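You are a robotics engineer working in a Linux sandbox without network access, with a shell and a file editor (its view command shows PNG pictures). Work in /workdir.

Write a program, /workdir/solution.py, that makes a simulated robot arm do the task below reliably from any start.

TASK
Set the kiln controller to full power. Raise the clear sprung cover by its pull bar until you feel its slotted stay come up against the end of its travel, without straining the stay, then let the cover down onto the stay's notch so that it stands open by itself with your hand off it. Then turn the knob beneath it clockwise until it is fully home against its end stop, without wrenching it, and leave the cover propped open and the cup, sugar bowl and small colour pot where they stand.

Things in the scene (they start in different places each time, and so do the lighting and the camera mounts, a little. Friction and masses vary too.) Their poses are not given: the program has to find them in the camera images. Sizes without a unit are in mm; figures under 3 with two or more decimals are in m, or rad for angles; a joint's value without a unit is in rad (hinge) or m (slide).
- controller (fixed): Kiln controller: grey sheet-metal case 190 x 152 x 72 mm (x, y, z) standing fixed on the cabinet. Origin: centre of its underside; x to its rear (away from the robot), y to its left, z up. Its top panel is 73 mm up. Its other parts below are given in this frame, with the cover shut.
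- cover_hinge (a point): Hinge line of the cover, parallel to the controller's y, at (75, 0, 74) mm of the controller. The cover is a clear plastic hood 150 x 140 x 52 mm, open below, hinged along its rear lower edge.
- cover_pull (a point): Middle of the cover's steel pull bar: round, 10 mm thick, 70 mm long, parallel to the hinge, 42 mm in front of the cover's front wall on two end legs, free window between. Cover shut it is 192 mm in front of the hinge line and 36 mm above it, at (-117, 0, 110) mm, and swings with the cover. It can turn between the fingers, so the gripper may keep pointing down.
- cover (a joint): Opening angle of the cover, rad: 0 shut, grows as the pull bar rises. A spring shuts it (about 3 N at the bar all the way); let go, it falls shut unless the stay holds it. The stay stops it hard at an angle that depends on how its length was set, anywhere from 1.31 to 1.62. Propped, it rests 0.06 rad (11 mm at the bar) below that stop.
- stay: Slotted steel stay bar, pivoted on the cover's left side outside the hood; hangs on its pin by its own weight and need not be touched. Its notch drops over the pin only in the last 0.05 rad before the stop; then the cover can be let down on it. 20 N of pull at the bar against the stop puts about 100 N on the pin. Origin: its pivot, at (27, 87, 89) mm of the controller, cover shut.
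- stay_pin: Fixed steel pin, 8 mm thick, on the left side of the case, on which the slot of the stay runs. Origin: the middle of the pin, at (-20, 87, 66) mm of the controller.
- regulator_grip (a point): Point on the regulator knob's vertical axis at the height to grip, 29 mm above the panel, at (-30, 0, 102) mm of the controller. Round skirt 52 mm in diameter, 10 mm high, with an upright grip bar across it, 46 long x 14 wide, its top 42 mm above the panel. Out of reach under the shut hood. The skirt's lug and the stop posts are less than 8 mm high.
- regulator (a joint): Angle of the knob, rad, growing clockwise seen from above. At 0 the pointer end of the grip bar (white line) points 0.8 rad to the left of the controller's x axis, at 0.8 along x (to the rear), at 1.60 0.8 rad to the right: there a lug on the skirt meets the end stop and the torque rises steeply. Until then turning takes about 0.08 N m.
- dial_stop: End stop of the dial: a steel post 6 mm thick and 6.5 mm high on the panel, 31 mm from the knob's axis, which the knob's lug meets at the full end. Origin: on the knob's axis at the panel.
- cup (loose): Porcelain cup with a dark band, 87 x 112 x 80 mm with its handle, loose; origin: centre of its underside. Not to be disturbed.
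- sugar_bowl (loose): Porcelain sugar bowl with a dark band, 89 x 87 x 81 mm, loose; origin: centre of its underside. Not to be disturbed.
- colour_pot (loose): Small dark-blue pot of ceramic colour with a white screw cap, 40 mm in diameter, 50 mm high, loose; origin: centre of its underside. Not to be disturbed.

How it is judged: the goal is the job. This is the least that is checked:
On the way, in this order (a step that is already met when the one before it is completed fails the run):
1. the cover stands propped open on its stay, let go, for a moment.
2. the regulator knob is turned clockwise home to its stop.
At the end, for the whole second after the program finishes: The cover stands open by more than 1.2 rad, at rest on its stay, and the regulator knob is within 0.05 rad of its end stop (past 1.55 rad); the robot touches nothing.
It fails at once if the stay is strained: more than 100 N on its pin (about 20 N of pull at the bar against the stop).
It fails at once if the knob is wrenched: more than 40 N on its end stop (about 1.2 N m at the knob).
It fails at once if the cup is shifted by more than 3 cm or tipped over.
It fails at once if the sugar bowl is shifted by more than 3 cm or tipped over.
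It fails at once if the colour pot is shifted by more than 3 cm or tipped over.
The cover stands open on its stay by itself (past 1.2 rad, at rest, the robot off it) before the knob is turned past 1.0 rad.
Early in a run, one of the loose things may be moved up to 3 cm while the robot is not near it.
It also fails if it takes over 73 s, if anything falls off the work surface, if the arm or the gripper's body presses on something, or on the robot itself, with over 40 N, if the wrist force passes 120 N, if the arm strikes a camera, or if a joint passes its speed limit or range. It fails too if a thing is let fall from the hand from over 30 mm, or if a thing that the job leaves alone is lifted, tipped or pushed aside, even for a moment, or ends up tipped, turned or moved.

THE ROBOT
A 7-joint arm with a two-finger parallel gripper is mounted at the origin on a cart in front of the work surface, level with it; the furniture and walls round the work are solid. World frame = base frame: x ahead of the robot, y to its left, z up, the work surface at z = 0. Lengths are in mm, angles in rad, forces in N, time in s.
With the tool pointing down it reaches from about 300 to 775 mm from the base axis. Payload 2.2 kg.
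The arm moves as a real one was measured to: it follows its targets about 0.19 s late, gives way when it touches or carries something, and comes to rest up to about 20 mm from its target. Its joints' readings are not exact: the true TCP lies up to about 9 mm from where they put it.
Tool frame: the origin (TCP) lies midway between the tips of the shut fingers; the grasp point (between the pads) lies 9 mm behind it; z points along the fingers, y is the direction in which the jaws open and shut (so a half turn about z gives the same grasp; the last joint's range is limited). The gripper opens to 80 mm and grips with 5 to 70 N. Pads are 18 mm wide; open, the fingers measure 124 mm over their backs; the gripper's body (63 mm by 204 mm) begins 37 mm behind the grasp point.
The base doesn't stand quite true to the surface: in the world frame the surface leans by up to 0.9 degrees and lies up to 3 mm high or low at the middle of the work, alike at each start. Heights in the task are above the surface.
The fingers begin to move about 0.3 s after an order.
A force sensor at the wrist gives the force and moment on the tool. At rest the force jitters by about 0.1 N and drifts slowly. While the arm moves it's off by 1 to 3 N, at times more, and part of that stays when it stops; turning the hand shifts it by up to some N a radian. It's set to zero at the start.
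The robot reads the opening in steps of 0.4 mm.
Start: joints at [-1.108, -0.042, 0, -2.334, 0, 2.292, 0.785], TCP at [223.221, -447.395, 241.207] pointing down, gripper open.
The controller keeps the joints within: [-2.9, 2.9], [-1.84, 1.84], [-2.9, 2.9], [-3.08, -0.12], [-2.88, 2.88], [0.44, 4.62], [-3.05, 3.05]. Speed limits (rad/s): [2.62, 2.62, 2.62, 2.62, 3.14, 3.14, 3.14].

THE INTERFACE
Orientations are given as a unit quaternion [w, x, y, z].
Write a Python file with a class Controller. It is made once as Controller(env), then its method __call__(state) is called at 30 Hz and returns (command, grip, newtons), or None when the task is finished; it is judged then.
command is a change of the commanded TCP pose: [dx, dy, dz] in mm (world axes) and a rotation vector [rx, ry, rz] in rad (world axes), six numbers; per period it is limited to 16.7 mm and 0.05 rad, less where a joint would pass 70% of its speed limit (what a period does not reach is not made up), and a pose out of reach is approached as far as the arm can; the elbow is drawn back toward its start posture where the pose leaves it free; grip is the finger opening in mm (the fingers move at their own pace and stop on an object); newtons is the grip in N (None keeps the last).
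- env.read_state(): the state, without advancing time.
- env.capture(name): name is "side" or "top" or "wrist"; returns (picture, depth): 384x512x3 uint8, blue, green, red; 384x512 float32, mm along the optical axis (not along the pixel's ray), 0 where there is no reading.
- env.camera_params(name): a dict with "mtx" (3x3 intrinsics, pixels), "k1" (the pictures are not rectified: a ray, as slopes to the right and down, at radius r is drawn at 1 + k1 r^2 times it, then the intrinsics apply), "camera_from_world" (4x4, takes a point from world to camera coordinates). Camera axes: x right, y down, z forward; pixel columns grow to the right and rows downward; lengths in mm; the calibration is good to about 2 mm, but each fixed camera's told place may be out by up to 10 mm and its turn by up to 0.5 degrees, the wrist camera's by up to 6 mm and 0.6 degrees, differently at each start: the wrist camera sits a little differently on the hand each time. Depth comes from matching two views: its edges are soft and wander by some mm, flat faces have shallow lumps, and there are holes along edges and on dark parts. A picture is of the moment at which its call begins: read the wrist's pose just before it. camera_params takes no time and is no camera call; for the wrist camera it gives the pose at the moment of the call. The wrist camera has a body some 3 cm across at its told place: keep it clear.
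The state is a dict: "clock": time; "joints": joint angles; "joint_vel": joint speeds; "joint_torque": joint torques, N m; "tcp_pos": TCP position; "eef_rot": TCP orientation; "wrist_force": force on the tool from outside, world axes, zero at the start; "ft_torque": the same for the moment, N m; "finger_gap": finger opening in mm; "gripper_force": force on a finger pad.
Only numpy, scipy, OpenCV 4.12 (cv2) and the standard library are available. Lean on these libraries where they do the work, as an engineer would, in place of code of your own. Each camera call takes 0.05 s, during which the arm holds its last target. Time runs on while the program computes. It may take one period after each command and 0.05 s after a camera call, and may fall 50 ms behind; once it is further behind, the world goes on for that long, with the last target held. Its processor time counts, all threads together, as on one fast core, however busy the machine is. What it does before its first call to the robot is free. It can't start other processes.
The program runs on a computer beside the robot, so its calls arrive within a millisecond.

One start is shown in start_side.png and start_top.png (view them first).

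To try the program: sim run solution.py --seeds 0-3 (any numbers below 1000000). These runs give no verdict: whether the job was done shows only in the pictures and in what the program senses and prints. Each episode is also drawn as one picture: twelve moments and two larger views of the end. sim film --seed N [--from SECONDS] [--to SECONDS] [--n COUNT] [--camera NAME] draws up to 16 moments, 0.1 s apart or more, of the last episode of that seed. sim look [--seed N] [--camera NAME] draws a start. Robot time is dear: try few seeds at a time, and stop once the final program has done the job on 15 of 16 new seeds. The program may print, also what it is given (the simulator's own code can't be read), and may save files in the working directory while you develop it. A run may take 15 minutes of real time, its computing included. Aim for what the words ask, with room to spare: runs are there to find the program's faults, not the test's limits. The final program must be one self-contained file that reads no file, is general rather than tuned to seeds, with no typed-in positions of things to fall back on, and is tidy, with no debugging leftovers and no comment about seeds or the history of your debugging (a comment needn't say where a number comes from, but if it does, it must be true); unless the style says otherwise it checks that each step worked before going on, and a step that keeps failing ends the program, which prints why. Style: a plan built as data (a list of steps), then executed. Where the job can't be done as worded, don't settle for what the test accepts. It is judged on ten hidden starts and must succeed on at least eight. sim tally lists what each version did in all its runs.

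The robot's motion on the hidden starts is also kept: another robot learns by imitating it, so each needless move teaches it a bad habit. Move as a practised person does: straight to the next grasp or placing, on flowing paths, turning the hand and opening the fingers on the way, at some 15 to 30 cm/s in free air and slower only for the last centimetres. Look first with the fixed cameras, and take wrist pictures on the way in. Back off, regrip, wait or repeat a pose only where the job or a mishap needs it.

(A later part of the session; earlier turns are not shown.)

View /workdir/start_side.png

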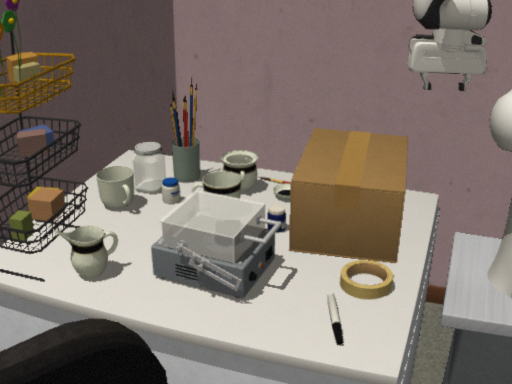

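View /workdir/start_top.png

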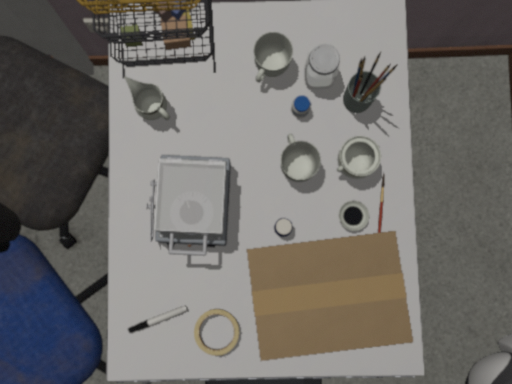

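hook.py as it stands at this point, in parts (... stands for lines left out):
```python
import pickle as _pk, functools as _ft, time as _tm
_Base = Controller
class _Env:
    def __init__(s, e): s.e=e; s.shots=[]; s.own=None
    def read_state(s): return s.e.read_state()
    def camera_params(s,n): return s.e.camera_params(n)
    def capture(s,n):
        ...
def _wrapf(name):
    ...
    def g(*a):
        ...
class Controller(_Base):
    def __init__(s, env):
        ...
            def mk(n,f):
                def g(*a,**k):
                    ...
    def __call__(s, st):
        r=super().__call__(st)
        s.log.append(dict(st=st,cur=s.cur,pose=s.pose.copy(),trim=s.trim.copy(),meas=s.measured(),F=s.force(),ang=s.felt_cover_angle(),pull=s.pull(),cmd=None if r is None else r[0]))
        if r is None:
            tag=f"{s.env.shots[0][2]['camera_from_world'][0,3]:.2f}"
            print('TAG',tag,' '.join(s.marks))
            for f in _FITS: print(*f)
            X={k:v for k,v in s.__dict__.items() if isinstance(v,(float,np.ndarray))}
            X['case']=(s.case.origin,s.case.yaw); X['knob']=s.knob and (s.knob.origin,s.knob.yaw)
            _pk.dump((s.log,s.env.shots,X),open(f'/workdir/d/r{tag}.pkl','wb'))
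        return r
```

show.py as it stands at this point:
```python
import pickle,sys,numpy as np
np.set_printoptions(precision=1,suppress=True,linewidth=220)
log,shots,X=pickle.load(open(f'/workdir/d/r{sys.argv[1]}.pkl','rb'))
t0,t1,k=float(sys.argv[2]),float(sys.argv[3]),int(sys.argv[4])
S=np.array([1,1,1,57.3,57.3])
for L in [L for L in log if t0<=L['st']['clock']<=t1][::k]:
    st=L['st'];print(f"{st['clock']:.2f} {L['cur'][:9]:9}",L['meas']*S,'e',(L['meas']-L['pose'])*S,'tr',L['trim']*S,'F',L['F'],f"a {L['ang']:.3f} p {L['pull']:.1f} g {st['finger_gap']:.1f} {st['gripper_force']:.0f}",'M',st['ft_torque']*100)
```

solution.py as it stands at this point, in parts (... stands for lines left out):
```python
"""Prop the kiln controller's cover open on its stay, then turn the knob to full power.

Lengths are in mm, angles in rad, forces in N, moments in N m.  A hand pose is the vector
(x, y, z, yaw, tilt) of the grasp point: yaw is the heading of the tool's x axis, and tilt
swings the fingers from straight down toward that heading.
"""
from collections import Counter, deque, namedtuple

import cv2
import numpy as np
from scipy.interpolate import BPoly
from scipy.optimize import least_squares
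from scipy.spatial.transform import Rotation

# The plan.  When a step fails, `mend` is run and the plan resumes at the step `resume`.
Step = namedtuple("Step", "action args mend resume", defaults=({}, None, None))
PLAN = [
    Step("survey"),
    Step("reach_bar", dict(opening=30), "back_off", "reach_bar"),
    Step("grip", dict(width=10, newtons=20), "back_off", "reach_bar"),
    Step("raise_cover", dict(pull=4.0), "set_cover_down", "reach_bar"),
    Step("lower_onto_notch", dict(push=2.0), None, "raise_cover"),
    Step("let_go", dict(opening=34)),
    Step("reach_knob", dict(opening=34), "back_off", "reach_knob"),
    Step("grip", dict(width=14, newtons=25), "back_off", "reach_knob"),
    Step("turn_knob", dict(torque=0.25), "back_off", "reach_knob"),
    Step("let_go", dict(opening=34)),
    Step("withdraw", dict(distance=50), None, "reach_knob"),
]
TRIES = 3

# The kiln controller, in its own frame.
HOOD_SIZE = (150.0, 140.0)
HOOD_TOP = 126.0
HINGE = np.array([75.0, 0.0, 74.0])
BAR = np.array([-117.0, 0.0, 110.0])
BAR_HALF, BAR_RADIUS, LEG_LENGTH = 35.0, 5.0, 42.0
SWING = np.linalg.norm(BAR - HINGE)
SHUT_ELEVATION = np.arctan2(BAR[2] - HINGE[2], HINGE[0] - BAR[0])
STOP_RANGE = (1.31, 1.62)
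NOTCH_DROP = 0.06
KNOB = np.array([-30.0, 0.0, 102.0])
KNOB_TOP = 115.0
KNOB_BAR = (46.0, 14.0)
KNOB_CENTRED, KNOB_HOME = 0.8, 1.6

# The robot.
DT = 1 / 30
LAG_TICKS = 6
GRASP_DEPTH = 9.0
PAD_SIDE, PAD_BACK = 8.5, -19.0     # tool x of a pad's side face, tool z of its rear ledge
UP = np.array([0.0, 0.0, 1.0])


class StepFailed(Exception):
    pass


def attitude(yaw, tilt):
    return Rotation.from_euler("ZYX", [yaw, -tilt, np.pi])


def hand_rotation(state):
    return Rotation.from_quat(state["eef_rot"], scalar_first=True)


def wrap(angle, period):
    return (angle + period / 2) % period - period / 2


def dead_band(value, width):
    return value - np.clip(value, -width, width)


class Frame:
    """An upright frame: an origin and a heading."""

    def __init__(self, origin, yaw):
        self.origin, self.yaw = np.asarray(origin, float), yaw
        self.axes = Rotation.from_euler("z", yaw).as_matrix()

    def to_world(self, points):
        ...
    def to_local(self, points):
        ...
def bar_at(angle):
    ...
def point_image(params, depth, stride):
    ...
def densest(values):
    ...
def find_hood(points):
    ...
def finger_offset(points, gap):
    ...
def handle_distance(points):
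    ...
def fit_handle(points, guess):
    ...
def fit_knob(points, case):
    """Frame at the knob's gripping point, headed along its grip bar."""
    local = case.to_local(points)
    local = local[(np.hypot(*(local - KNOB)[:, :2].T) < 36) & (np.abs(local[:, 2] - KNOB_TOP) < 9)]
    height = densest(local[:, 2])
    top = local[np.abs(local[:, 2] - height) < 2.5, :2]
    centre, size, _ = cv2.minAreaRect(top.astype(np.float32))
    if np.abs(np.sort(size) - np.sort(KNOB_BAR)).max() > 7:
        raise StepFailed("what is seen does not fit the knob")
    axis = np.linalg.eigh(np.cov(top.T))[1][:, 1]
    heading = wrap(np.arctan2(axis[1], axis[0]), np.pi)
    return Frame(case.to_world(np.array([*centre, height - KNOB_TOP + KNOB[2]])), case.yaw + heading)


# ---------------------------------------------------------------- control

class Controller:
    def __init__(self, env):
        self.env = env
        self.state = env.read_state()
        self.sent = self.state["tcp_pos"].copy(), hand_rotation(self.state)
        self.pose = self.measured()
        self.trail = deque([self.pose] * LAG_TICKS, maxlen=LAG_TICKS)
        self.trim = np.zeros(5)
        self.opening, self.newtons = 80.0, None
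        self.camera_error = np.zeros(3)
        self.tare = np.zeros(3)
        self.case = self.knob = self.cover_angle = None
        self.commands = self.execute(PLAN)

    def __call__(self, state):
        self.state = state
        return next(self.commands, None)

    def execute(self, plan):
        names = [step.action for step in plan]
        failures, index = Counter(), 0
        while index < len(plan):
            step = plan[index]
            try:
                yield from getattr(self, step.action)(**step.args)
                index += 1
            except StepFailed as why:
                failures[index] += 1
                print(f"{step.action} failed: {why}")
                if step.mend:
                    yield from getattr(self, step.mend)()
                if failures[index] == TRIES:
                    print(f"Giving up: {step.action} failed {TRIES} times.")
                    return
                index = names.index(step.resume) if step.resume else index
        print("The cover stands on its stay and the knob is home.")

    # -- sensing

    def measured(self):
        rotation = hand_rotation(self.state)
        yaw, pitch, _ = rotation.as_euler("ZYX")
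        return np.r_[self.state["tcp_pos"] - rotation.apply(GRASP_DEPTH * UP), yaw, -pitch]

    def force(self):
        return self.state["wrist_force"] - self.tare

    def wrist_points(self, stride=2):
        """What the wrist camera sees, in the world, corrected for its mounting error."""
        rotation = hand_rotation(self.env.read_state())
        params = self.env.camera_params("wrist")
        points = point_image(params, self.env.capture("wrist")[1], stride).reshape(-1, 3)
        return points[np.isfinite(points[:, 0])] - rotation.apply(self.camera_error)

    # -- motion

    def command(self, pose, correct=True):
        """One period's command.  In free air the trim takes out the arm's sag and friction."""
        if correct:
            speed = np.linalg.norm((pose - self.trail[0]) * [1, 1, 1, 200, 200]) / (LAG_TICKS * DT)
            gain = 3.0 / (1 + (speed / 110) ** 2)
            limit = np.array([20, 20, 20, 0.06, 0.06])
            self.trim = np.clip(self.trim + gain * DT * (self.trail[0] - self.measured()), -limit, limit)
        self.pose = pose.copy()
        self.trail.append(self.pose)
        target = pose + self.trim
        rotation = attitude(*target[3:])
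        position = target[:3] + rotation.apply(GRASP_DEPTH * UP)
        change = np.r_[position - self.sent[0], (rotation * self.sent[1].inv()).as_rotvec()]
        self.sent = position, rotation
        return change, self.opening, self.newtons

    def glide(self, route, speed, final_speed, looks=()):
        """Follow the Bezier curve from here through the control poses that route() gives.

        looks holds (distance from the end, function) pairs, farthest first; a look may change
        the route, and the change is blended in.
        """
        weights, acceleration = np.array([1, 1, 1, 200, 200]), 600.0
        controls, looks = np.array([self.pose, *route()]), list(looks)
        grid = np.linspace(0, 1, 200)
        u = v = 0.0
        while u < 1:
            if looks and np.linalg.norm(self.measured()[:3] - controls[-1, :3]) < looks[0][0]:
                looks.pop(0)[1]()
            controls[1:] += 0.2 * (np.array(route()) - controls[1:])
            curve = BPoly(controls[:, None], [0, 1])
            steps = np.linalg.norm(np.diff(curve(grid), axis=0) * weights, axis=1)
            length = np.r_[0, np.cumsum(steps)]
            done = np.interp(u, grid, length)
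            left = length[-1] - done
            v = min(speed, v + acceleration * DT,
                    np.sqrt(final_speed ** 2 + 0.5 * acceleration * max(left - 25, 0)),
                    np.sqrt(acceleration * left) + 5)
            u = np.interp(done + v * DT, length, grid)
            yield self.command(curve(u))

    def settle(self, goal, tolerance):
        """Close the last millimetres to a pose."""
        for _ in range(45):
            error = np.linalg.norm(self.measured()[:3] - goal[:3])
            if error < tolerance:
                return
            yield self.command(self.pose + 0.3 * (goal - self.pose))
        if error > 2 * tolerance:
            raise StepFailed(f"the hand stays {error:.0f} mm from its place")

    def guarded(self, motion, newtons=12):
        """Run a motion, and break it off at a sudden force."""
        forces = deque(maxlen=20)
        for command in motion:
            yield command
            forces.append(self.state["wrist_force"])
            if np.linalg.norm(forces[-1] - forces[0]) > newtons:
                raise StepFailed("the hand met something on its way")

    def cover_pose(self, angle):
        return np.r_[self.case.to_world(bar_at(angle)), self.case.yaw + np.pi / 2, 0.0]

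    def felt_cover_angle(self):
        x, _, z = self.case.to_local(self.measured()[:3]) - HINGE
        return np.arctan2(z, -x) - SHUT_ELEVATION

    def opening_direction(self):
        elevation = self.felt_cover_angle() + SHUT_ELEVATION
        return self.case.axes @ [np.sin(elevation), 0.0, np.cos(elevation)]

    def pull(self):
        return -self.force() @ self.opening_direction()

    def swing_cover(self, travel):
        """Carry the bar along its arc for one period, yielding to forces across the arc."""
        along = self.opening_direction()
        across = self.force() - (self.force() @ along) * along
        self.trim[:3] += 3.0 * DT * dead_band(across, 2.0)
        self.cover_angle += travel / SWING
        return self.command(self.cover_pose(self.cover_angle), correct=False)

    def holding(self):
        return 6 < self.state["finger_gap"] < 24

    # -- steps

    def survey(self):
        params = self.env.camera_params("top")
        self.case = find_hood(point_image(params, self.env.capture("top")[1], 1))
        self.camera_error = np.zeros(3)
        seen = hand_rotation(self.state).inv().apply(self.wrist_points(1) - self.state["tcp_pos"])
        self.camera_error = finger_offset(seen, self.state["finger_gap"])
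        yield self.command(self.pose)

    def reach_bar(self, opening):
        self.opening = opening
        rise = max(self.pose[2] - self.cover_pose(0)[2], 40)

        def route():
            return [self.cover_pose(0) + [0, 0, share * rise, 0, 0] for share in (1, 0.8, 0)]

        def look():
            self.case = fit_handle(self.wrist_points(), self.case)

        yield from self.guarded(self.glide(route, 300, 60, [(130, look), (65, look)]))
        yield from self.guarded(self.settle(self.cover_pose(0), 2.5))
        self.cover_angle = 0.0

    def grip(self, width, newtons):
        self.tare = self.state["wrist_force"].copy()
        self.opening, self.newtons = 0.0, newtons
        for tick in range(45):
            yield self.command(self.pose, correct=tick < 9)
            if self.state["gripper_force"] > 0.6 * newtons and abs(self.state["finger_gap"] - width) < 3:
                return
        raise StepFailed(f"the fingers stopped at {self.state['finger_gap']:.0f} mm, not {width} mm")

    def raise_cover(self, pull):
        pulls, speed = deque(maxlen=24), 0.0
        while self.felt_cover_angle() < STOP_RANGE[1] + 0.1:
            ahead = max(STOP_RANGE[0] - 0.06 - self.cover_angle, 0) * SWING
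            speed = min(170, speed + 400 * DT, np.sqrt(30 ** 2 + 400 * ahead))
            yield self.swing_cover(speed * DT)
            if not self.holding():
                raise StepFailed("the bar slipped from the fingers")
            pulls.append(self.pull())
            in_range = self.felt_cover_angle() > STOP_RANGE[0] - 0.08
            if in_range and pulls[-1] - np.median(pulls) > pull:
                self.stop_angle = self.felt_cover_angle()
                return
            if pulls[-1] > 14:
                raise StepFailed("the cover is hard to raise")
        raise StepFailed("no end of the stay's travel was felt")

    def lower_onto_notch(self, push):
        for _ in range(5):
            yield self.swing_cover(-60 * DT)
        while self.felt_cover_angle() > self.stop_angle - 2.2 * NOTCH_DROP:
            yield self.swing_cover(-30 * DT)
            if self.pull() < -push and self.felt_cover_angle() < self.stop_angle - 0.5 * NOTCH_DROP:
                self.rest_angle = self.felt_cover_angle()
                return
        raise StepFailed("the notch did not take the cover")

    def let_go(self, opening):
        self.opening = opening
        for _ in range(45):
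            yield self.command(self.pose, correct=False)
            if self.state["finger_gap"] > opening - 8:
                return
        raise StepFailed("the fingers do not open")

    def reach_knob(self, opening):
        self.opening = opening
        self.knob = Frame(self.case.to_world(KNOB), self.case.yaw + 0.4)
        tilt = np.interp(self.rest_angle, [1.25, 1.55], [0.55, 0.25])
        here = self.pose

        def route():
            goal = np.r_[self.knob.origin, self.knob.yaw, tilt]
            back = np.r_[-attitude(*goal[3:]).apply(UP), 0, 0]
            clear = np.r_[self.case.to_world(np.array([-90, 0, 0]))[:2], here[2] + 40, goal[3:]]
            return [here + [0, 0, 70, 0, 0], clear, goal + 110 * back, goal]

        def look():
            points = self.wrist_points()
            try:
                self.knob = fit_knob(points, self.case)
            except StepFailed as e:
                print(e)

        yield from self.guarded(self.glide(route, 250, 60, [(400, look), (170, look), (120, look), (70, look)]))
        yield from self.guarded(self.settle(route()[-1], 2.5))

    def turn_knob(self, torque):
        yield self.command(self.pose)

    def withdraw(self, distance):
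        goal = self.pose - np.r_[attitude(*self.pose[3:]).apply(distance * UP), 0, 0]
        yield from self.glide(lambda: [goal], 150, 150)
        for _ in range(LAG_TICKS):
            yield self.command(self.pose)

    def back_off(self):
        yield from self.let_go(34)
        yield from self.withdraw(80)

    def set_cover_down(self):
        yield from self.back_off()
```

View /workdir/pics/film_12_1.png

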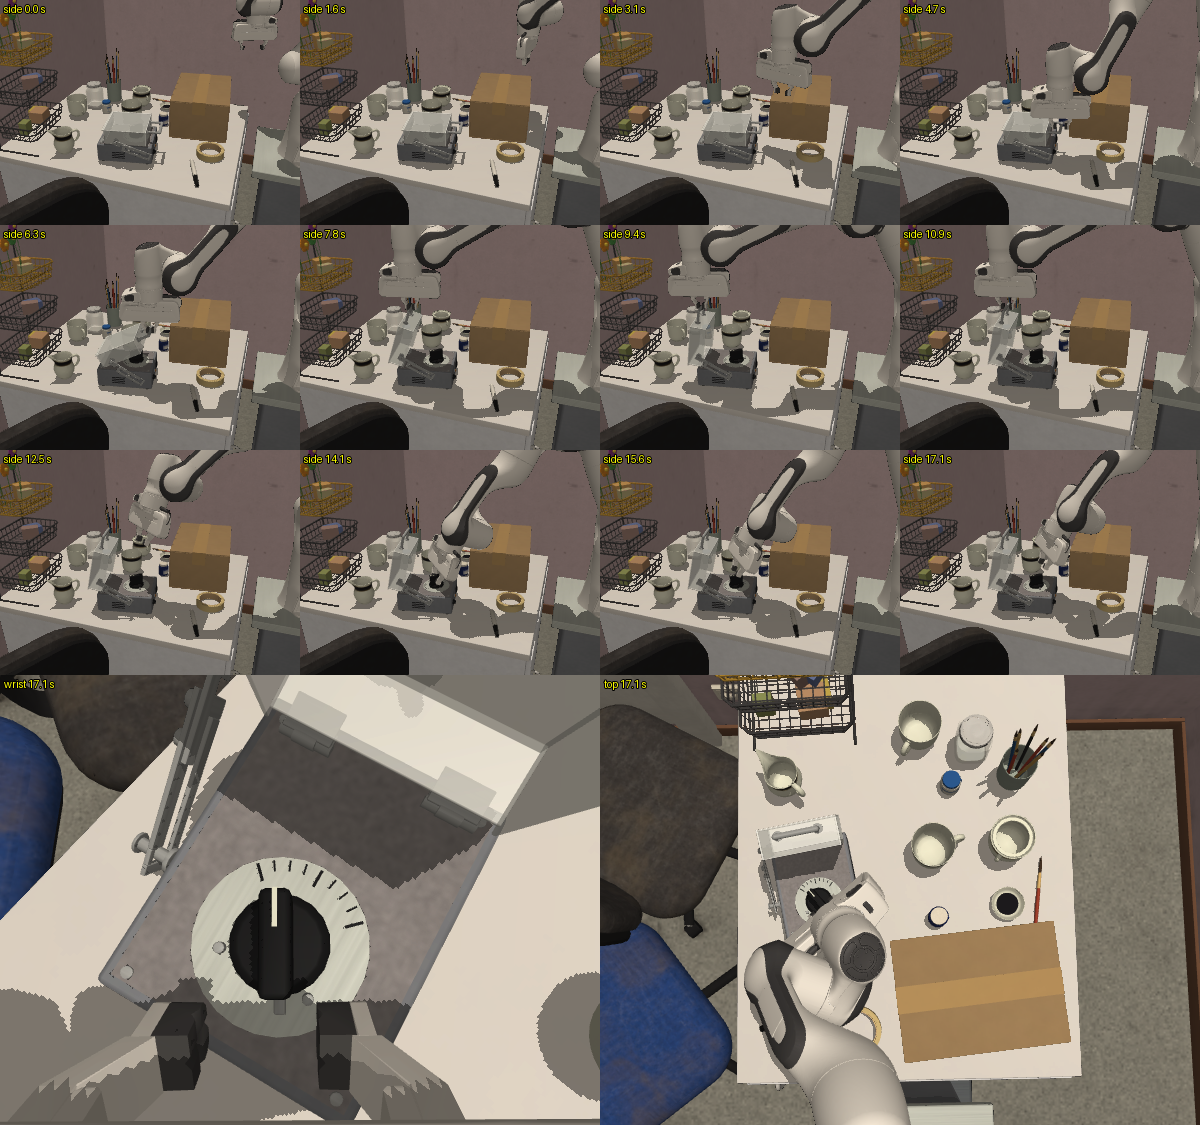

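```bash
cd /workdir; cat > fk.py <<'E'
import numpy as np
DH=[(0,333,0),(0,0,-np.pi/2),(0,316,np.pi/2),(82.5,0,np.pi/2),(-82.5,384,-np.pi/2),(0,0,np.pi/2),(88,0,np.pi/2)]
def fk(q):
    T=np.eye(4);o=[]
    for (a,d,al),t in zip(DH,q):
        c,s,ca,sa=np.cos(t),np.sin(t),np.cos(al),np.sin(al)
        T=T@np.array([[c,-s,0,a],[s*ca,c*ca,-sa,-d*sa],[s*sa,c*sa,ca,d*ca],[0,0,0,1]]);o.append(T)
    return o
E
python3 - <<'E'
import pickle,numpy as np,cv2
from solution import *
from fk import fk
np.set_printoptions(precision=2,suppress=True)
rows=[]
for tag in ('44.23','42.27'):
    log,shots,X=pickle.load(open(f'd/r{tag}.pkl','rb'))
    S=[s for s in shots if s[5]=='reach_knob']
    n,st,p,im,dep,_=S[0]
    P=hand_rotation(st).inv().apply(point_image(p,dep,1).reshape(-1,3)-st['tcp_pos'])-X['camera_error']
    Q=P[(np.abs(P[:,1])<14)&(P[:,0]>12)&(P[:,0]<25)&(np.abs(P[:,2]+10)<15)]
    print('bar top z',np.percentile(Q[:,2],[5,25,50]),'y',np.percentile(Q[:,1],[5,95]),'leg x',P[(np.abs(P[:,1])<14)&(np.abs(P[:,2]+8)<10),0].max(), X['stop_angle'],X['rest_angle'])
    rows.append(np.hstack([s[3] for s in S]))
    st=[L for L in log if L['cur']=='turn_knob'][0]['st'];T=fk(st['joints'])
    print(st['joints'],T[6][:3,:3].T@(st['tcp_pos']-T[6][:3,3]),'wrist centre',T[5][:3,3],'j6 axis',T[5][:3,2],'elbow',T[3][:3,3])
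cv2.imwrite('d/a.png',np.vstack(rows))
E
python3 show.py 42.27 7.6 11.4 3
```

View /workdir/d/a.png

```text
bar top z [-9.78 -9.12 -8.55] y [ 2.16 10.56] leg x 39.780293093462326 1.5717029223571448 1.4837707265954192
[ 0.29  0.42 -0.04 -2.29  0.01  3.02  0.82] [ -0.   -0.  219.2] wrist centre [426.57 111.4  275.23] j6 axis [ 0.24 -0.97  0.01] elbow [195.95  55.78 588.25]
bar top z [-12.3  -11.65 -11.12] y [ 1.51 10.19] leg x 37.61950854987468 1.4238572831270593 1.3447389258023594
[ 0.09  0.44  0.28 -2.24  0.93  3.04 -0.55] [ -0.   -0.  219.2] wrist centre [425.68 161.88 284.22] j6 axis [-0.48 -0.76 -0.44] elbow [203.43  41.97 585.03]
7.60 raise_cov [634.5 188.1 276.3 102.6  -1.4] e [-15.9 -13.6   0.9  -0.7  -1.4] tr [-1.5 -2.2  1.3  0.2 -0.6] F [-3.6 -3.7  2. ] a 1.225 p 3.9 g 9.4 20 M [-76.6  91.3   4.2]
7.70 raise_cov [637.4 188.7 276.8 102.6  -1.4] e [-15.9 -13.8   1.2  -0.7  -1.4] tr [-1.5 -2.6  1.5  0.2 -0.6] F [-3.6 -4.2  2.9] a 1.240 p 4.0 g 9.4 20 M [-79.6  88.8   2.8]
7.80 raise_cov [640.4 189.2 277.2 102.6  -1.4] e [-15.8 -13.9   1.5  -0.7  -1.4] tr [-1.5 -2.9  2.   0.2 -0.6] F [-3.8 -3.8  2.9] a 1.255 p 4.2 g 9.4 20 M [-73.2  88.6   4.4]
7.90 raise_cov [643.3 189.7 277.7 102.6  -1.3] e [-15.8 -14.1   1.9  -0.7  -1.3] tr [-1.5 -3.   2.4  0.2 -0.6] F [-3.9 -3.7  3.3] a 1.270 p 4.2 g 9.4 20 M [-73.7  92.6   4.7]
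8.00 raise_cov [646.2 190.3 278.1 102.6  -1.3] e [-15.8 -14.2   2.3  -0.7  -1.3] tr [-1.5 -3.3  2.8  0.2 -0.6] F [-3.4 -3.4  2.4] a 1.285 p 3.9 g 9.4 20 M [-71.   85.1   4.8]
8.10 raise_cov [649.2 190.9 278.5 102.6  -1.3] e [-15.8 -14.3   2.6  -0.7  -1.3] tr [-1.5 -3.3  3.2  0.2 -0.6] F [-4.1 -3.4  3.5] a 1.301 p 4.5 g 9.4 20 M [-72.9  91.3   4.3]
8.20 raise_cov [652.2 191.4 278.8 102.6  -1.3] e [-15.7 -14.5   3.   -0.7  -1.3] tr [-1.5 -3.5  3.4  0.2 -0.6] F [-3.2 -2.8  1.5] a 1.316 p 3.6 g 9.4 20 M [-70.8  82.6   5.2]
8.30 raise_cov [655.2 192.  279.  102.6  -1.3] e [-15.6 -14.6   3.3  -0.7  -1.3] tr [-1.5 -3.5  3.6  0.2 -0.6] F [-3.9 -3.3  3.4] a 1.331 p 4.3 g 9.4 20 M [-73.   84.3   5.6]
8.40 raise_cov [658.3 192.5 279.3 102.6  -1.3] e [-15.4 -14.8   3.7  -0.7  -1.3] tr [-1.5 -3.8  3.7  0.2 -0.6] F [-2.9 -3.4  2.1] a 1.347 p 3.5 g 9.4 20 M [-72.   80.9   5.4]
8.50 raise_cov [661.4 193.  279.4 102.6  -1.3] e [-15.3 -14.9   4.1  -0.7  -1.3] tr [-1.5 -3.9  3.8  0.2 -0.6] F [-2.9 -3.5  1. ] a 1.363 p 3.6 g 9.4 20 M [-71.1  74.5   4.4]
8.60 raise_cov [664.4 193.6 279.6 102.6  -1.3] e [-15.2 -15.1   4.5  -0.7  -1.3] tr [-1.5 -4.   3.8  0.2 -0.6] F [-3.5 -2.8  1.7] a 1.378 p 4.0 g 9.4 20 M [-71.4  80.1   5.2]
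8.70 raise_cov [667.3 194.2 279.5 102.6  -1.3] e [-15.1 -15.2   4.7  -0.7  -1.3] tr [-1.5 -4.2  3.8  0.2 -0.6] F [-3.2 -3.6  1.7] a 1.393 p 3.9 g 9.4 20 M [-72.7  79.9   3.3]
8.80 raise_cov [670.3 194.8 279.5 102.6  -1.3] e [-15.1 -15.3   5.   -0.7  -1.3] tr [-1.5 -4.4  3.8  0.2 -0.6] F [-3.2 -3.6  2.6] a 1.408 p 4.0 g 9.4 20 M [-71.2  81.1   3.5]
8.90 raise_cov [672.2 195.1 279.3 102.6  -1.3] e [-16.  -15.6   5.2  -0.8  -1.3] tr [-1.5 -4.6  4.1  0.2 -0.6] F [-6.1 -4.3  2.6] a 1.418 p 7.0 g 9.4 20 M [-83.1 133.4   3.2]
9.00 raise_cov [673.  195.3 279.3 102.6  -1.3] e [-18.1 -16.1   5.6  -0.8  -1.3] tr [-1.5 -4.7  4.1  0.2 -0.6] F [-7.1 -4.4  2.5] a 1.423 p 8.1 g 9.4 20 M [-90.1 160.1   2.9]
9.10 lower_ont [673.9 195.5 279.3 102.6  -1.3] e [-11.5 -14.6   4.8  -0.7  -1.3] tr [-1.5 -4.9  4.3  0.2 -0.6] F [-8.4 -5.   3. ] a 1.427 p 9.4 g 9.4 20 M [-96.4 187.3   1.9]
9.20 lower_ont [674.3 195.5 279.3 102.6  -1.3] e [ -6.2 -13.4   4.3  -0.7  -1.3] tr [-1.5 -5.2  4.8  0.2 -0.6] F [-8.1 -4.8  4.2] a 1.429 p 9.1 g 9.4 20 M [-96.9 189.1   2.3]
9.30 lower_ont [674.2 195.6 279.2 102.6  -1.3] e [ -3.4 -12.6   3.9  -0.7  -1.3] tr [-1.5 -5.4  5.4  0.2 -0.6] F [-8.4 -5.   4.3] a 1.428 p 9.5 g 9.4 20 M [-101.3  190.5    1.6]
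9.40 lower_ont [674.2 195.6 279.2 102.6  -1.3] e [ -0.5 -11.9   3.7  -0.7  -1.3] tr [-1.5 -5.6  5.9  0.2 -0.6] F [-8.4 -5.   3.9] a 1.428 p 9.5 g 9.4 20 M [-101.3  189.2    1.9]
9.50 lower_ont [674.  195.5 279.2 102.6  -1.3] e [  2.2 -11.3   3.6  -0.7  -1.3] tr [-1.5 -5.9  6.3  0.2 -0.6] F [-7.6 -4.7  3.5] a 1.427 p 8.6 g 9.4 20 M [-95.1 173.7   1.9]
9.60 lower_ont [673.  195.3 279.3 102.6  -1.3] e [  4.1 -10.8   3.6  -0.7  -1.3] tr [-1.5 -6.   6.5  0.2 -0.6] F [-5.7 -3.6  2.8] a 1.422 p 6.5 g 9.4 20 M [-80.6 127.2   3.1]
9.70 lower_ont [671.6 195.  279.4 102.6  -1.3] e [  5.7 -10.4   3.6  -0.7  -1.3] tr [-1.5 -6.1  6.6  0.2 -0.6] F [-3.2 -3.3  2. ] a 1.415 p 4.0 g 9.4 20 M [-65.8  78.6   3.4]
9.80 lower_ont [670.1 194.7 279.4 102.6  -1.3] e [  7.1 -10.1   3.6  -0.7  -1.3] tr [-1.5 -6.2  6.6  0.2 -0.6] F [-2.5 -3.3  1.7] a 1.407 p 3.2 g 9.4 20 M [-55.5  43.7   4.6]
9.90 lower_ont [668.7 194.5 279.4 102.7  -1.3] e [ 8.6 -9.6  3.6 -0.7 -1.3] tr [-1.5 -6.3  6.6  0.2 -0.6] F [-2.2 -2.9  1. ] a 1.400 p 2.8 g 9.4 20 M [-53.6  37.8   4. ]
10.00 lower_ont [667.  194.1 279.4 102.7  -1.3] e [ 9.8 -9.3  3.7 -0.7 -1.3] tr [-1.5 -6.4  6.6  0.2 -0.6] F [-1.5 -2.6  0.9] a 1.391 p 2.0 g 9.4 20 M [-51.3  32.4   3.1]
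10.10 lower_ont [664.7 193.7 279.4 102.7  -1.3] e [10.4 -9.   3.8 -0.7 -1.3] tr [-1.5 -6.4  6.6  0.2 -0.6] F [-1.  -2.6  1. ] a 1.380 p 1.6 g 9.4 20 M [-47.6  25.    2.7]
10.20 lower_ont [662.2 193.2 279.4 102.7  -1.3] e [10.9 -8.8  3.9 -0.7 -1.3] tr [-1.5 -6.5  6.6  0.2 -0.6] F [-1.  -2.3  1.4] a 1.367 p 1.5 g 9.4 20 M [-44.7  17.5   2.5]
10.30 lower_ont [659.8 192.8 279.4 102.7  -1.3] e [11.3 -8.5  4.2 -0.6 -1.3] tr [-1.5 -6.6  6.6  0.2 -0.6] F [ 0.  -2.7  0.4] a 1.355 p 0.6 g 9.4 20 M [-39.3  -1.5   3. ]
10.40 lower_ont [658.4 192.5 279.3 102.7  -1.3] e [12.9 -8.1  4.3 -0.6 -1.3] tr [-1.5 -6.6  6.6  0.2 -0.6] F [ 1.5 -1.8  0.4] a 1.348 p -1.0 g 9.4 20 M [-26.3 -41.3   2.8]
10.50 let_go    [657.6 192.3 279.3 102.7  -1.3] e [13.  -8.   4.4 -0.6 -1.3] tr [-1.5 -6.6  6.6  0.2 -0.6] F [ 3.1 -1.   0.5] a 1.343 p -2.8 g 9.4 20 M [-18.1 -69.5   2.6]
10.60 let_go    [656.9 192.2 279.2 102.7  -1.2] e [12.3 -8.2  4.4 -0.6 -1.2] tr [-1.5 -6.6  6.6  0.2 -0.6] F [ 4.3 -0.8 -0.2] a 1.340 p -4.0 g 9.4 20 M [-11.9 -92.8   3. ]
10.70 let_go    [656.5 192.1 279.2 102.7  -1.2] e [12.  -8.2  4.4 -0.6 -1.2] tr [-1.5 -6.6  6.6  0.2 -0.6] F [ 4.2 -0.9  0. ] a 1.338 p -3.9 g 9.4 20 M [  -9.3 -100.9    2.6]
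10.80 let_go    [656.4 192.1 279.3 102.7  -1.2] e [11.9 -8.3  4.5 -0.6 -1.2] tr [-1.5 -6.6  6.6  0.2 -0.6] F [ 2.9 -0.9  0.2] a 1.338 p -2.6 g 10.6 1 M [-15.7 -58.9   4.5]
10.90 let_go    [654.4 192.9 278.4 102.7  -1.1] e [ 9.9 -7.4  3.5 -0.6 -1.1] tr [-1.5 -6.6  6.6  0.2 -0.6] F [-0.   0.   0.3] a 1.329 p 0.0 g 18.5 0 M [2.7 4.  4.5]
11.00 reach_kno [651.8 194.4 276.8 102.9  -1. ] e [ 7.3 -6.   1.2 -0.5 -1. ] tr [-2.2 -6.   6.4  0.2 -0.5] F [-0.3 -0.5 -0.2] a 1.317 p 0.4 g 28.3 0 M [4.3 5.8 4.3]
11.15 reach_kno [650.1 195.6 275.9 103.   -1. ] e [ 6.  -4.7 -5.6 -0.1 -1.1] tr [-3.9 -4.6  6.1  0.3 -0.2] F [-0.1 -0.2 -0.7] a 1.309 p 0.2 g 33.9 0 M [3.8 3.9 3.8]
11.25 reach_kno [649.5 196.1 276.5 102.9  -0.9] e [  8.7  -3.3 -15.    1.2  -1.6] tr [-5.  -3.7  5.8  0.4 -0. ] F [-0.  -0.2 -0.5] a 1.307 p 0.1 g 33.9 0 M [2.1 4.1 4.6]
11.35 reach_kno [649.1 197.3 279.8 102.7  -0.5] e [ 15.9  -0.2 -21.2   4.5  -2.6] tr [-5.6 -3.2  5.9  0.5  0.1] F [ 0.3  0.7 -1. ] a 1.308 p -0.4 g 33.9 0 M [0.9 1.5 5.1]
```

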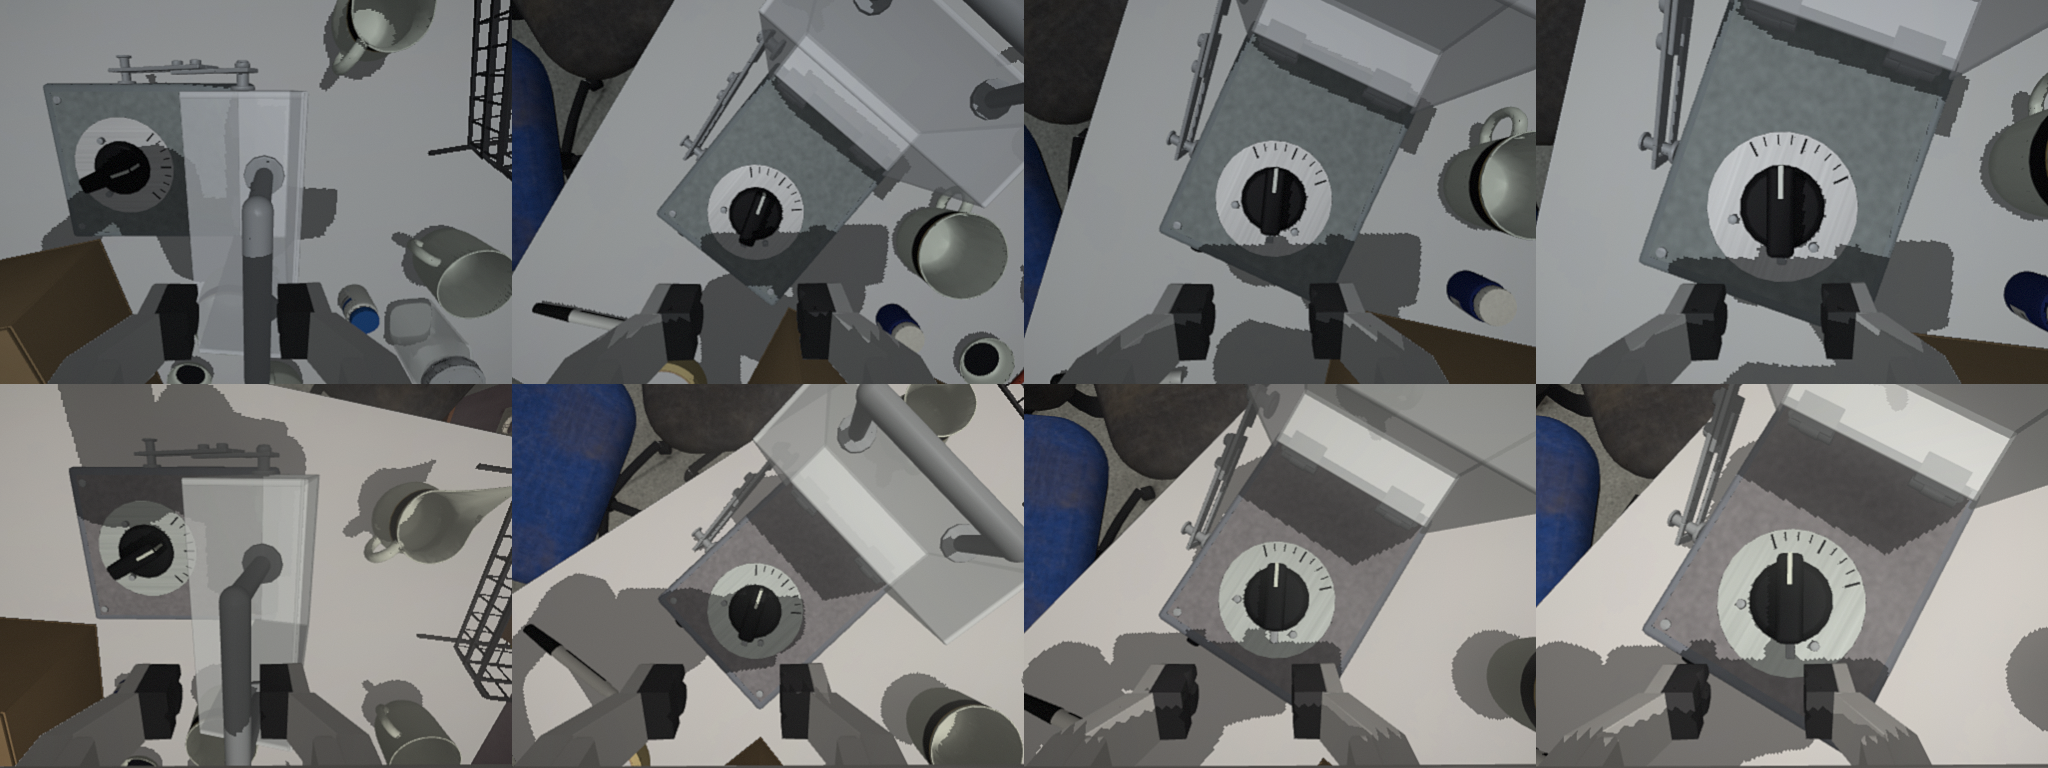

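```bash
cd /workdir; python3 - <<'E'
s=open('solution.py').read()
head=s[:s.index('# ---------------------------------------------------------------- control')]
head=head.replace('''(x, y, z, yaw, tilt) of the grasp point: yaw is the heading of the tool's x axis, and tilt
swings the fingers from straight down toward that heading.''','''(x, y, z, yaw, tilt, roll) of the grasp point: yaw is the heading of the tool's x axis, tilt
swings the fingers from straight down toward that heading, and roll turns about that axis.''')
a=head.index('PLAN = [');b=head.index('TRIES')
head=head[:a]+'''PLAN = [
    Step("survey"),
    Step("reach_bar", dict(opening=30), "back_off"),
    Step("grip", dict(width=10, newtons=20), "back_off", "reach_bar"),
    Step("raise_cover", dict(rise=4.0, most=14.0), "set_cover_down", "reach_bar"),
    Step("lower_onto_notch", dict(drop=3.5), None, "raise_cover"),
    Step("let_go", dict(opening=34)),
    Step("reach_knob", dict(opening=34), "back_off"),
    Step("grip", dict(width=14, newtons=25), "back_off", "reach_knob"),
    Step("turn_knob", dict(rise=0.22, most=0.7), "back_off", "reach_knob"),
    Step("let_go", dict(opening=34)),
    Step("withdraw", dict(distance=50)),
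    Step("inspect", resume="reach_knob"),
]
'''+head[b:]
head=head.replace('LAG_TICKS = 6','LAG_TICKS = 7')
head=head.replace('''UP = np.array''','''SENSOR_LEVER = 0.2                  # m from the force sensor to the grasp point
POSE_SCALE = np.array([1, 1, 1, 200, 200, 200])     # mm that one unit of each pose entry counts as
UP = np.array''')
head=head.replace('''class StepFailed(Exception):
    pass


def attitude(yaw, tilt):
    return Rotation.from_euler("ZYX", [yaw, -tilt, np.pi])
''','''class StepFailed(Exception):
    """A step's check did not pass; `resume` overrides where the plan goes on."""

    def __init__(self, why, resume=None):
        super().__init__(why)
        self.resume = resume


def attitude(pose):
    yaw, tilt, roll = pose[3:]
    return Rotation.from_euler("ZYX", [yaw, -tilt, roll + np.pi])


def shifted(pose, offset):
    return pose + np.r_[offset, 0, 0, 0]


def backed(pose, distance):
    """The pose drawn back along the fingers."""
    return shifted(pose, attitude(pose).apply(-distance * UP))
''')
head=head.replace('''    local = local[(np.hypot(*(local - KNOB)[:, :2].T) < 36) & (np.abs(local[:, 2] - KNOB_TOP) < 9)]
''','''    local = local[np.hypot(*(local - KNOB)[:, :2].T) < 38]
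    if np.sum(np.abs(local[:, 2] - HOOD_TOP) < 5) > 0.7 * len(local):
        raise StepFailed("the cover is shut", resume="reach_bar")
    local = local[np.abs(local[:, 2] - KNOB_TOP) < 9]
''')
body='''# ---------------------------------------------------------------- control

class Controller:
    def __init__(self, env):
        self.env = env
        self.state = env.read_state()
        self.sent = self.state["tcp_pos"].copy(), hand_rotation(self.state)
        self.pose = self.measured()
        self.trail = deque([self.pose] * LAG_TICKS, maxlen=LAG_TICKS)
        self.trim = np.zeros(6)
        self.opening, self.newtons = 80.0, None
        self.camera_error = np.zeros(3)
        self.tare = np.zeros(6)
        self.case = self.knob = None
        self.cover_target = self.stop_angle = 0.0
        self.commands = self.execute(PLAN)

    def __call__(self, state):
        self.state = state
        return next(self.commands, None)

    def execute(self, plan):
        names = [step.action for step in plan]
        failures, index = Counter(), 0
        while index < len(plan):
            step = plan[index]
            try:
                yield from getattr(self, step.action)(**step.args)
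                index += 1
            except StepFailed as failure:
                failures[index] += 1
                print(f"{step.action} failed: {failure}")
                try:
                    if step.mend:
                        yield from getattr(self, step.mend)()
                except StepFailed as worse:
                    print(f"Giving up: {step.mend} failed: {worse}")
                    return
                if failures[index] == TRIES:
                    print(f"Giving up: {step.action} failed {TRIES} times.")
                    return
                resume = failure.resume or step.resume
                index = names.index(resume) if resume else index
        print("The cover stands on its stay and the knob is home.")

    # -- sensing

    def measured(self):
        rotation = hand_rotation(self.state)
        yaw, pitch, roll = rotation.as_euler("ZYX")
        position = self.state["tcp_pos"] - rotation.apply(GRASP_DEPTH * UP)
        return np.r_[position, yaw, -pitch, wrap(roll + np.pi, 2 * np.pi)]

    def wrench(self):
        """Force and moment on the tool since the last grip began."""
        return np.r_[self.state["wrist_force"], self.state["ft_torque"]] - self.tare

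    def wrist_points(self, stride=2):
        """What the wrist camera sees, in the world, corrected for its mounting error."""
        rotation = hand_rotation(self.env.read_state())
        params = self.env.camera_params("wrist")
        points = point_image(params, self.env.capture("wrist")[1], stride).reshape(-1, 3)
        return points[np.isfinite(points[:, 0])] - rotation.apply(self.camera_error)

    def holding(self):
        return 6 < self.state["finger_gap"] < 22

    def felt_cover_angle(self):
        x, _, z = self.case.to_local(self.measured()[:3] + BAR_SEAT * UP) - HINGE
        return np.arctan2(z, -x) - SHUT_ELEVATION

    def pull(self):
        """Force with which the hand draws the cover open."""
        elevation = self.felt_cover_angle() + SHUT_ELEVATION
        return -self.wrench()[:3] @ self.case.axes @ [np.sin(elevation), 0.0, np.cos(elevation)]

    def knob_angle(self, yaw):
        return KNOB_CENTRED + self.case.yaw - yaw

    def twist(self):
        """Moment with which the hand turns the knob clockwise."""
        force, moment = np.split(self.wrench(), 2)
        lever = hand_rotation(self.state).apply(-SENSOR_LEVER * UP)
        return (moment + np.cross(lever, force))[2]

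    # -- motion

    def command(self, pose, free=True):
        """One period's command.  In free air the trim takes out the arm's sag and friction."""
        if free:
            speed = np.linalg.norm((pose - self.trail[0]) * POSE_SCALE) / (LAG_TICKS * DT)
            gain = 3.0 / (1 + (speed / 110) ** 2)
            self.trim += gain * DT * (self.trail[0] - self.measured())
            self.trim = np.clip(self.trim, -20 / POSE_SCALE, 20 / POSE_SCALE)
        self.pose = pose.copy()
        self.trail.append(self.pose)
        target = pose + self.trim
        rotation = attitude(target)
        position = target[:3] + rotation.apply(GRASP_DEPTH * UP)
        change = np.r_[position - self.sent[0], (rotation * self.sent[1].inv()).as_rotvec()]
        self.sent = position, rotation
        return change, self.opening, self.newtons

    def glide(self, route, speed, final_speed, look=None, look_at=()):
        """Follow the Bezier curve from here through the control poses that route() gives.

        look() is called at each distance from the end in look_at, and must work at least once.
        The change it makes to the route is blended in.
        """
        acceleration = 600.0
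        controls, look_at, seen = np.array([self.pose, *route()]), sorted(look_at), False
        grid = np.linspace(0, 1, 200)
        u = v = 0.0
        while u < 1:
            if look_at and np.linalg.norm(self.measured()[:3] - controls[-1, :3]) < look_at[-1]:
                look_at.pop()
                try:
                    look()
                    seen = True
                except StepFailed as failure:
                    if failure.resume or not (seen or look_at):
                        raise
            controls[1:] += 0.2 * (np.array(route()) - controls[1:])
            curve = BPoly(controls[:, None], [0, 1])
            steps = np.linalg.norm(np.diff(curve(grid), axis=0) * POSE_SCALE, axis=1)
            length = np.r_[0, np.cumsum(steps)]
            done = np.interp(u, grid, length)
            left = length[-1] - done
            v = min(speed, v + acceleration * DT,
                    np.sqrt(final_speed ** 2 + 0.5 * acceleration * max(left - 25, 0)),
                    np.sqrt(acceleration * left) + 5)
            u = np.interp(done + v * DT, length, grid)
            yield self.command(curve(u))

    def settle(self, goal, tolerance=3.0):
        """Close the last millimetres to a pose."""
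        for _ in range(45):
            error = np.linalg.norm(self.measured()[:3] - goal[:3])
            if error < tolerance:
                return
            yield self.command(self.pose + 0.3 * (goal - self.pose))
        if error > 2 * tolerance:
            raise StepFailed(f"the hand stays {error:.0f} mm from its place")

    def guarded(self, motion, newtons=12):
        """Run a motion, and break it off at a sudden force."""
        forces = deque(maxlen=20)
        for command in motion:
            yield command
            forces.append(self.state["wrist_force"])
            if np.linalg.norm(forces[-1] - forces[0]) > newtons:
                raise StepFailed("the hand met something on its way")

    def cover_pose(self, angle):
        position = self.case.to_world(bar_at(angle)) - BAR_SEAT * UP
        return np.r_[position, self.case.yaw + np.pi / 2, 0.0, 0.0]

    def swing_cover(self, speed):
        """Carry the bar along its arc for one period, yielding to force along the hinge.

        The radius is held: the turning bar would roll out of fingers that yielded there too.
        """
        hinge_axis = self.case.axes[:, 1]
        self.trim[:3] += 6.0 * DT * dead_band(self.wrench()[:3] @ hinge_axis, 1.5) * hinge_axis
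        self.cover_target += speed * DT / SWING
        return self.command(self.cover_pose(self.cover_target), free=False)

    # -- steps

    def survey(self):
        params = self.env.camera_params("top")
        self.case = find_hood(point_image(params, self.env.capture("top")[1], 1))
        seen = hand_rotation(self.state).inv().apply(self.wrist_points(1) - self.state["tcp_pos"])
        self.camera_error += finger_offset(seen, self.state["finger_gap"])
        yield self.command(self.pose)

    def reach_bar(self, opening):
        self.opening, self.cover_target = opening, 0.0
        height = max(self.pose[2] - self.cover_pose(0)[2], 40)

        def route():
            return [shifted(self.cover_pose(0), share * height * UP) for share in (1, 0.8, 0)]

        def look():
            self.case = fit_handle(self.wrist_points(), self.case)

        yield from self.guarded(self.glide(route, 300, 60, look, (130, 70)))
        yield from self.guarded(self.settle(self.cover_pose(0)))

    def grip(self, width, newtons):
        self.tare += self.wrench()
        self.opening, self.newtons = 0.0, newtons
        for tick in range(45):
            yield self.command(self.pose, free=tick < 9)
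            gap = self.state["finger_gap"]
            if self.state["gripper_force"] > 0.6 * newtons and abs(gap - width) < 3:
                return
        raise StepFailed(f"the fingers stopped at {gap:.0f} mm, not {width} mm")

    def raise_cover(self, rise, most):
        """Swing the cover up, slowly where the stop may be, until the pull rises."""
        pulls, speed = deque(maxlen=24), 0.0
        while self.felt_cover_angle() < STOP_RANGE[1] + 0.1:
            ahead = max(STOP_RANGE[0] - self.cover_target, 0) * SWING
            speed = min(170, speed + 400 * DT, np.sqrt(35 ** 2 + 400 * ahead))
            yield self.swing_cover(speed)
            if not self.holding():
                raise StepFailed("the bar slipped from the fingers")
            pulls.append(self.pull())
            in_range = self.felt_cover_angle() > STOP_RANGE[0] - 0.06
            if in_range and pulls[-1] - np.median(pulls) > rise:
                self.stop_angle = self.felt_cover_angle()
                return
            if pulls[-1] > most:
                raise StepFailed("the cover is hard to raise")
        raise StepFailed("no end of the stay's travel was felt")

    def lower_onto_notch(self, drop):
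        """Let the cover down until the pull drops because the notch carries it."""
        while self.cover_target > self.stop_angle - 0.02:
            yield self.swing_cover(-150)
        free_pulls = []
        while (descent := self.stop_angle - self.felt_cover_angle()) < 2.2 * NOTCH_DROP:
            if 0.4 * NOTCH_DROP < descent < NOTCH_DROP:
                free_pulls.append(self.pull())
            elif free_pulls and np.median(free_pulls) - self.pull() > drop:
                return
            if self.pull() < -8 or not self.holding():
                break
            yield self.swing_cover(-30)
        raise StepFailed("the notch did not take the cover where it should")

    def let_go(self, opening):
        """Take the strain out of the arm while the fingers open."""
        self.opening, here = opening, self.measured()
        for tick in range(45):
            self.trim *= 0.6
            yield self.command(self.pose + 0.4 * (here - self.pose), free=False)
            if tick >= LAG_TICKS and self.state["finger_gap"] > opening - 10:
                return
        raise StepFailed("the fingers do not open")

    def reach_knob(self, opening):
        """Lift off the bar, and come in slantwise so that the hand's body clears the cover."""
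        self.opening, start = opening, self.pose
        tilt = np.interp(self.stop_angle, STOP_RANGE, [0.55, 0.25])
        at_bar = self.case.to_local(start[:3])[0] > 0

        def look():
            self.knob = fit_knob(self.wrist_points(), self.case)

        def route():
            goal = np.r_[self.knob.origin + KNOB_SEAT * UP, self.knob.yaw, tilt, 0.0]
            if not at_bar:
                return [backed(goal, 50), goal]
            front = np.r_[self.case.to_world(3 * KNOB)[:2], start[2] + 40, goal[3:]]
            return [shifted(start, 70 * UP), front, backed(goal, 110), goal]

        self.knob = self.knob or Frame(self.case.to_world(KNOB), self.case.yaw)
        with suppress(StepFailed):
            look()
        yield from self.guarded(self.glide(route, 250, 60, look, (140, 75)))
        yield from self.guarded(self.settle(route()[-1]))

    def turn_knob(self, rise, most):
        """Turn about the knob's axis, slowly near the end, until the moment rises."""
        twists, rate, pose = deque(maxlen=18), 0.0, self.pose.copy()
        while self.knob_angle(self.measured()[3]) < KNOB_HOME + 0.25:
            ahead = max(KNOB_HOME - 0.05 - self.knob_angle(pose[3]), 0)
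            rate = min(1.0, rate + 3 * DT, np.sqrt(0.2 ** 2 + 2.5 * ahead))
            pose[3] -= rate * DT
            yield self.command(pose, free=False)
            if not self.holding():
                raise StepFailed("the knob slipped from the fingers")
            twists.append(self.twist())
            in_range = self.knob_angle(self.measured()[3]) > KNOB_HOME - 0.08
            if in_range and twists[-1] - np.median(twists) > rise:
                return
            if twists[-1] - np.median(twists) > most:
                raise StepFailed("the knob is hard to turn")
        raise StepFailed("no end stop was felt")

    def withdraw(self, distance):
        goal = shifted(backed(self.pose, distance), -0.2 * distance * self.case.axes[:, 0])
        yield from self.glide(lambda: [goal], 150, 150)

    def inspect(self):
        """See that the cover is still up and the knob points to full power."""
        yield self.command(self.pose)
        self.knob = fit_knob(self.wrist_points(), self.case)
        angle = self.knob_angle(self.knob.yaw)
        if angle < KNOB_HOME - 0.12:
            raise StepFailed(f"the knob stands at {angle:.2f} rad")

    # -- mending

    def back_off(self):
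        yield from self.let_go(34)
        yield from self.withdraw(75)

    def set_cover_down(self):
        self.cover_target = self.felt_cover_angle()
        while self.holding() and self.cover_target > 0 and self.pull() > -6:
            yield self.swing_cover(-100)
        for _ in range(LAG_TICKS):
            yield self.swing_cover(0)
        yield from self.back_off()
'''
head=head.replace('from collections import Counter, deque, namedtuple\n','from collections import Counter, deque, namedtuple\nfrom contextlib import suppress\n')
head=head.replace('''SENSOR_LEVER''','''BAR_SEAT = 2.5                      # the bar is taken this much deeper than the grasp point
KNOB_SEAT = 2.0                     # the knob is taken this much higher, clear of its skirt
SENSOR_LEVER''')
open('solution.py','w').write(head+body)
h=open('hook.py').read().replace("F=s.force()","F=s.wrench()[:3],tw=s.twist(),ka=s.knob_angle(s.measured()[3])")
open('hook.py','w').write(h)
h=open('show.py').read().replace("57.3,57.3]","57.3,57.3,57.3]").replace("""f"a {L['ang']:.3f} p {L['pull']:.1f}""","""f"a {L['ang']:.3f} p {L['pull']:.1f} k {L['ka']:.3f} tw {L['tw']:.2f}""")
open('show.py','w').write(h)
E
cat solution.py hook.py > dev.py; sim run dev.py --seeds 0-1
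```

```text
seed 0: ran (27.66 s, 0.07 s of it while the program computed)
  peaks (forces smoothed over 0.04 s; joint_speed as a share of its limit): {'wrist_N': 15.84, 'joint_speed': 0.38}
  printed:
    inspect failed: what is seen does not fit the knob
    inspect failed: what is seen does not fit the knob
    reach_knob failed: what is seen does not fit the knob
    inspect failed: what is seen does not fit the knob
    Giving up: inspect failed 3 times.
    TAG 44.23 survey@0.0 reach_bar@0.1 grip@4.6 raise_cover@5.2 lower_onto_notch@8.9 let_go@10.1 reach_knob@10.6 grip@13.7 turn_knob@14.2 let_go@16.3 withdraw@16.8 inspect@17.4 reach_knob@17.4 grip@18.9 turn_knob@19.5 let_go@19.9 withdraw@20.4 inspect@21.0 reach_knob@21.0 back_off@21.2 let_go@21.2 withdraw@21.5 reach_knob@22.3 grip@24.0 turn_knob@24.6 let_go@25.1 withdraw@25.6 inspect@26.2
    find_hood (array([600.7, 141.8,   0. ]), np.float64(-0.141)) 0.012
    finger_offset [-2.75  2.2  -1.72] 0.004
    fit_handle (array([595.1, 144.9,   5.6]), np.float64(-0.079)) 0.012
    fit_handle (array([596.9, 144.2,   5.6]), np.float64(-0.079)) 0.008
    fit_knob (array([568.1, 138.3, 107.1]), np.float64(0.301)) 0.0
    fit_knob (array([567. , 144.9, 106.9]), np.float64(0.252)) 0.004
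    fit_knob (array([567.5, 146. , 106.9]), np.float64(0.247)) 0.0
    fit_knob what is seen does not fit the knob
    fit_knob what is seen does not fit the knob
    fit_knob what is seen does not fit the knob
    fit_knob (array([567.4, 147. , 105.8]), np.float64(-0.92)) 0.0
    fit_knob what is seen does not fit the knob
    fit_knob what is seen does not fit the knob
    fit_knob what is seen does not fit the knob
    fit_knob what is seen does not fit the knob
    fit_knob (array([568.2, 148.4, 106.4]), np.float64(-0.885)) 0.004
    fit_knob (array([568.2, 148.1, 106.4]), np.float64(-0.906)) 0.004
    fit_knob (array([567.7, 147.9, 106.3]), np.float64(-0.887)) 0.004
    fit_knob what is seen does not fit the knob
seed 1: ran (28.5 s)
  peaks (forces smoothed over 0.04 s; joint_speed as a share of its limit): {'wrist_N': 12.88, 'joint_speed': 0.56}
  printed:
    inspect failed: what is seen does not fit the knob
    reach_knob failed: what is seen does not fit the knob
    inspect failed: what is seen does not fit the knob
    reach_knob failed: what is seen does not fit the knob
    inspect failed: what is seen does not fit the knob
    Giving up: inspect failed 3 times.
    TAG 42.27 survey@0.0 reach_bar@0.1 grip@4.8 raise_cover@5.3 lower_onto_notch@8.2 let_go@9.3 reach_knob@9.8 grip@12.8 turn_knob@13.3 let_go@15.6 withdraw@16.1 inspect@16.7 reach_knob@16.8 back_off@16.9 let_go@16.9 withdraw@17.2 reach_knob@18.1 grip@19.8 turn_knob@20.4 let_go@20.8 withdraw@21.2 inspect@21.9 reach_knob@21.9 back_off@22.1 let_go@22.1 withdraw@22.4 reach_knob@23.2 grip@24.9 turn_knob@25.5 let_go@26.0 withdraw@26.5 inspect@27.1
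    find_hood (array([580.1, 191.7,   0. ]), np.float64(0.151)) 0.016
    finger_offset [-2.02 -4.22 -1.06] 0.004
    fit_handle (array([588.9, 186.6,   6.5]), np.float64(0.224)) 0.02
    fit_handle (array([590.5, 185.3,   6.5]), np.float64(0.221)) 0.016
    fit_knob (array([565.1, 172.3, 107.1]), np.float64(0.723)) 0.004
    fit_knob (array([562.1, 174.3, 107.1]), np.float64(0.753)) 0.004
    fit_knob (array([561.5, 176.5, 107. ]), np.float64(0.749)) 0.0
    fit_knob what is seen does not fit the knob
    fit_knob what is seen does not fit the knob
    fit_knob what is seen does not fit the knob
    fit_knob what is seen does not fit the knob
    fit_knob (array([560.1, 179.8, 104.3]), np.float64(-0.607)) 0.0
    fit_knob (array([558.9, 180.7, 104.1]), np.float64(-0.619)) 0.0
    fit_knob (array([559.6, 180.3, 104.9]), np.float64(-0.592)) 0.004
    fit_knob what is seen does not fit the knob
    fit_knob what is seen does not fit the knob
    fit_knob what is seen does not fit the knob
    fit_knob what is seen does not fit the knob
    fit_knob (array([559.8, 180. , 105.5]), np.float64(-0.582)) 0.004
    fit_knob (array([560.1, 180.9, 105.5]), np.float64(-0.602)) 0.0
    fit_knob (array([559.7, 180.6, 105.7]), np.float64(-0.609)) 0.0
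    fit_knob what is seen does not fit the knob
seed 0 drawn, picture: /workdir/pics/film_14_0.png
seed 1 drawn, picture: /workdir/pics/film_14_1.png
2 run
```

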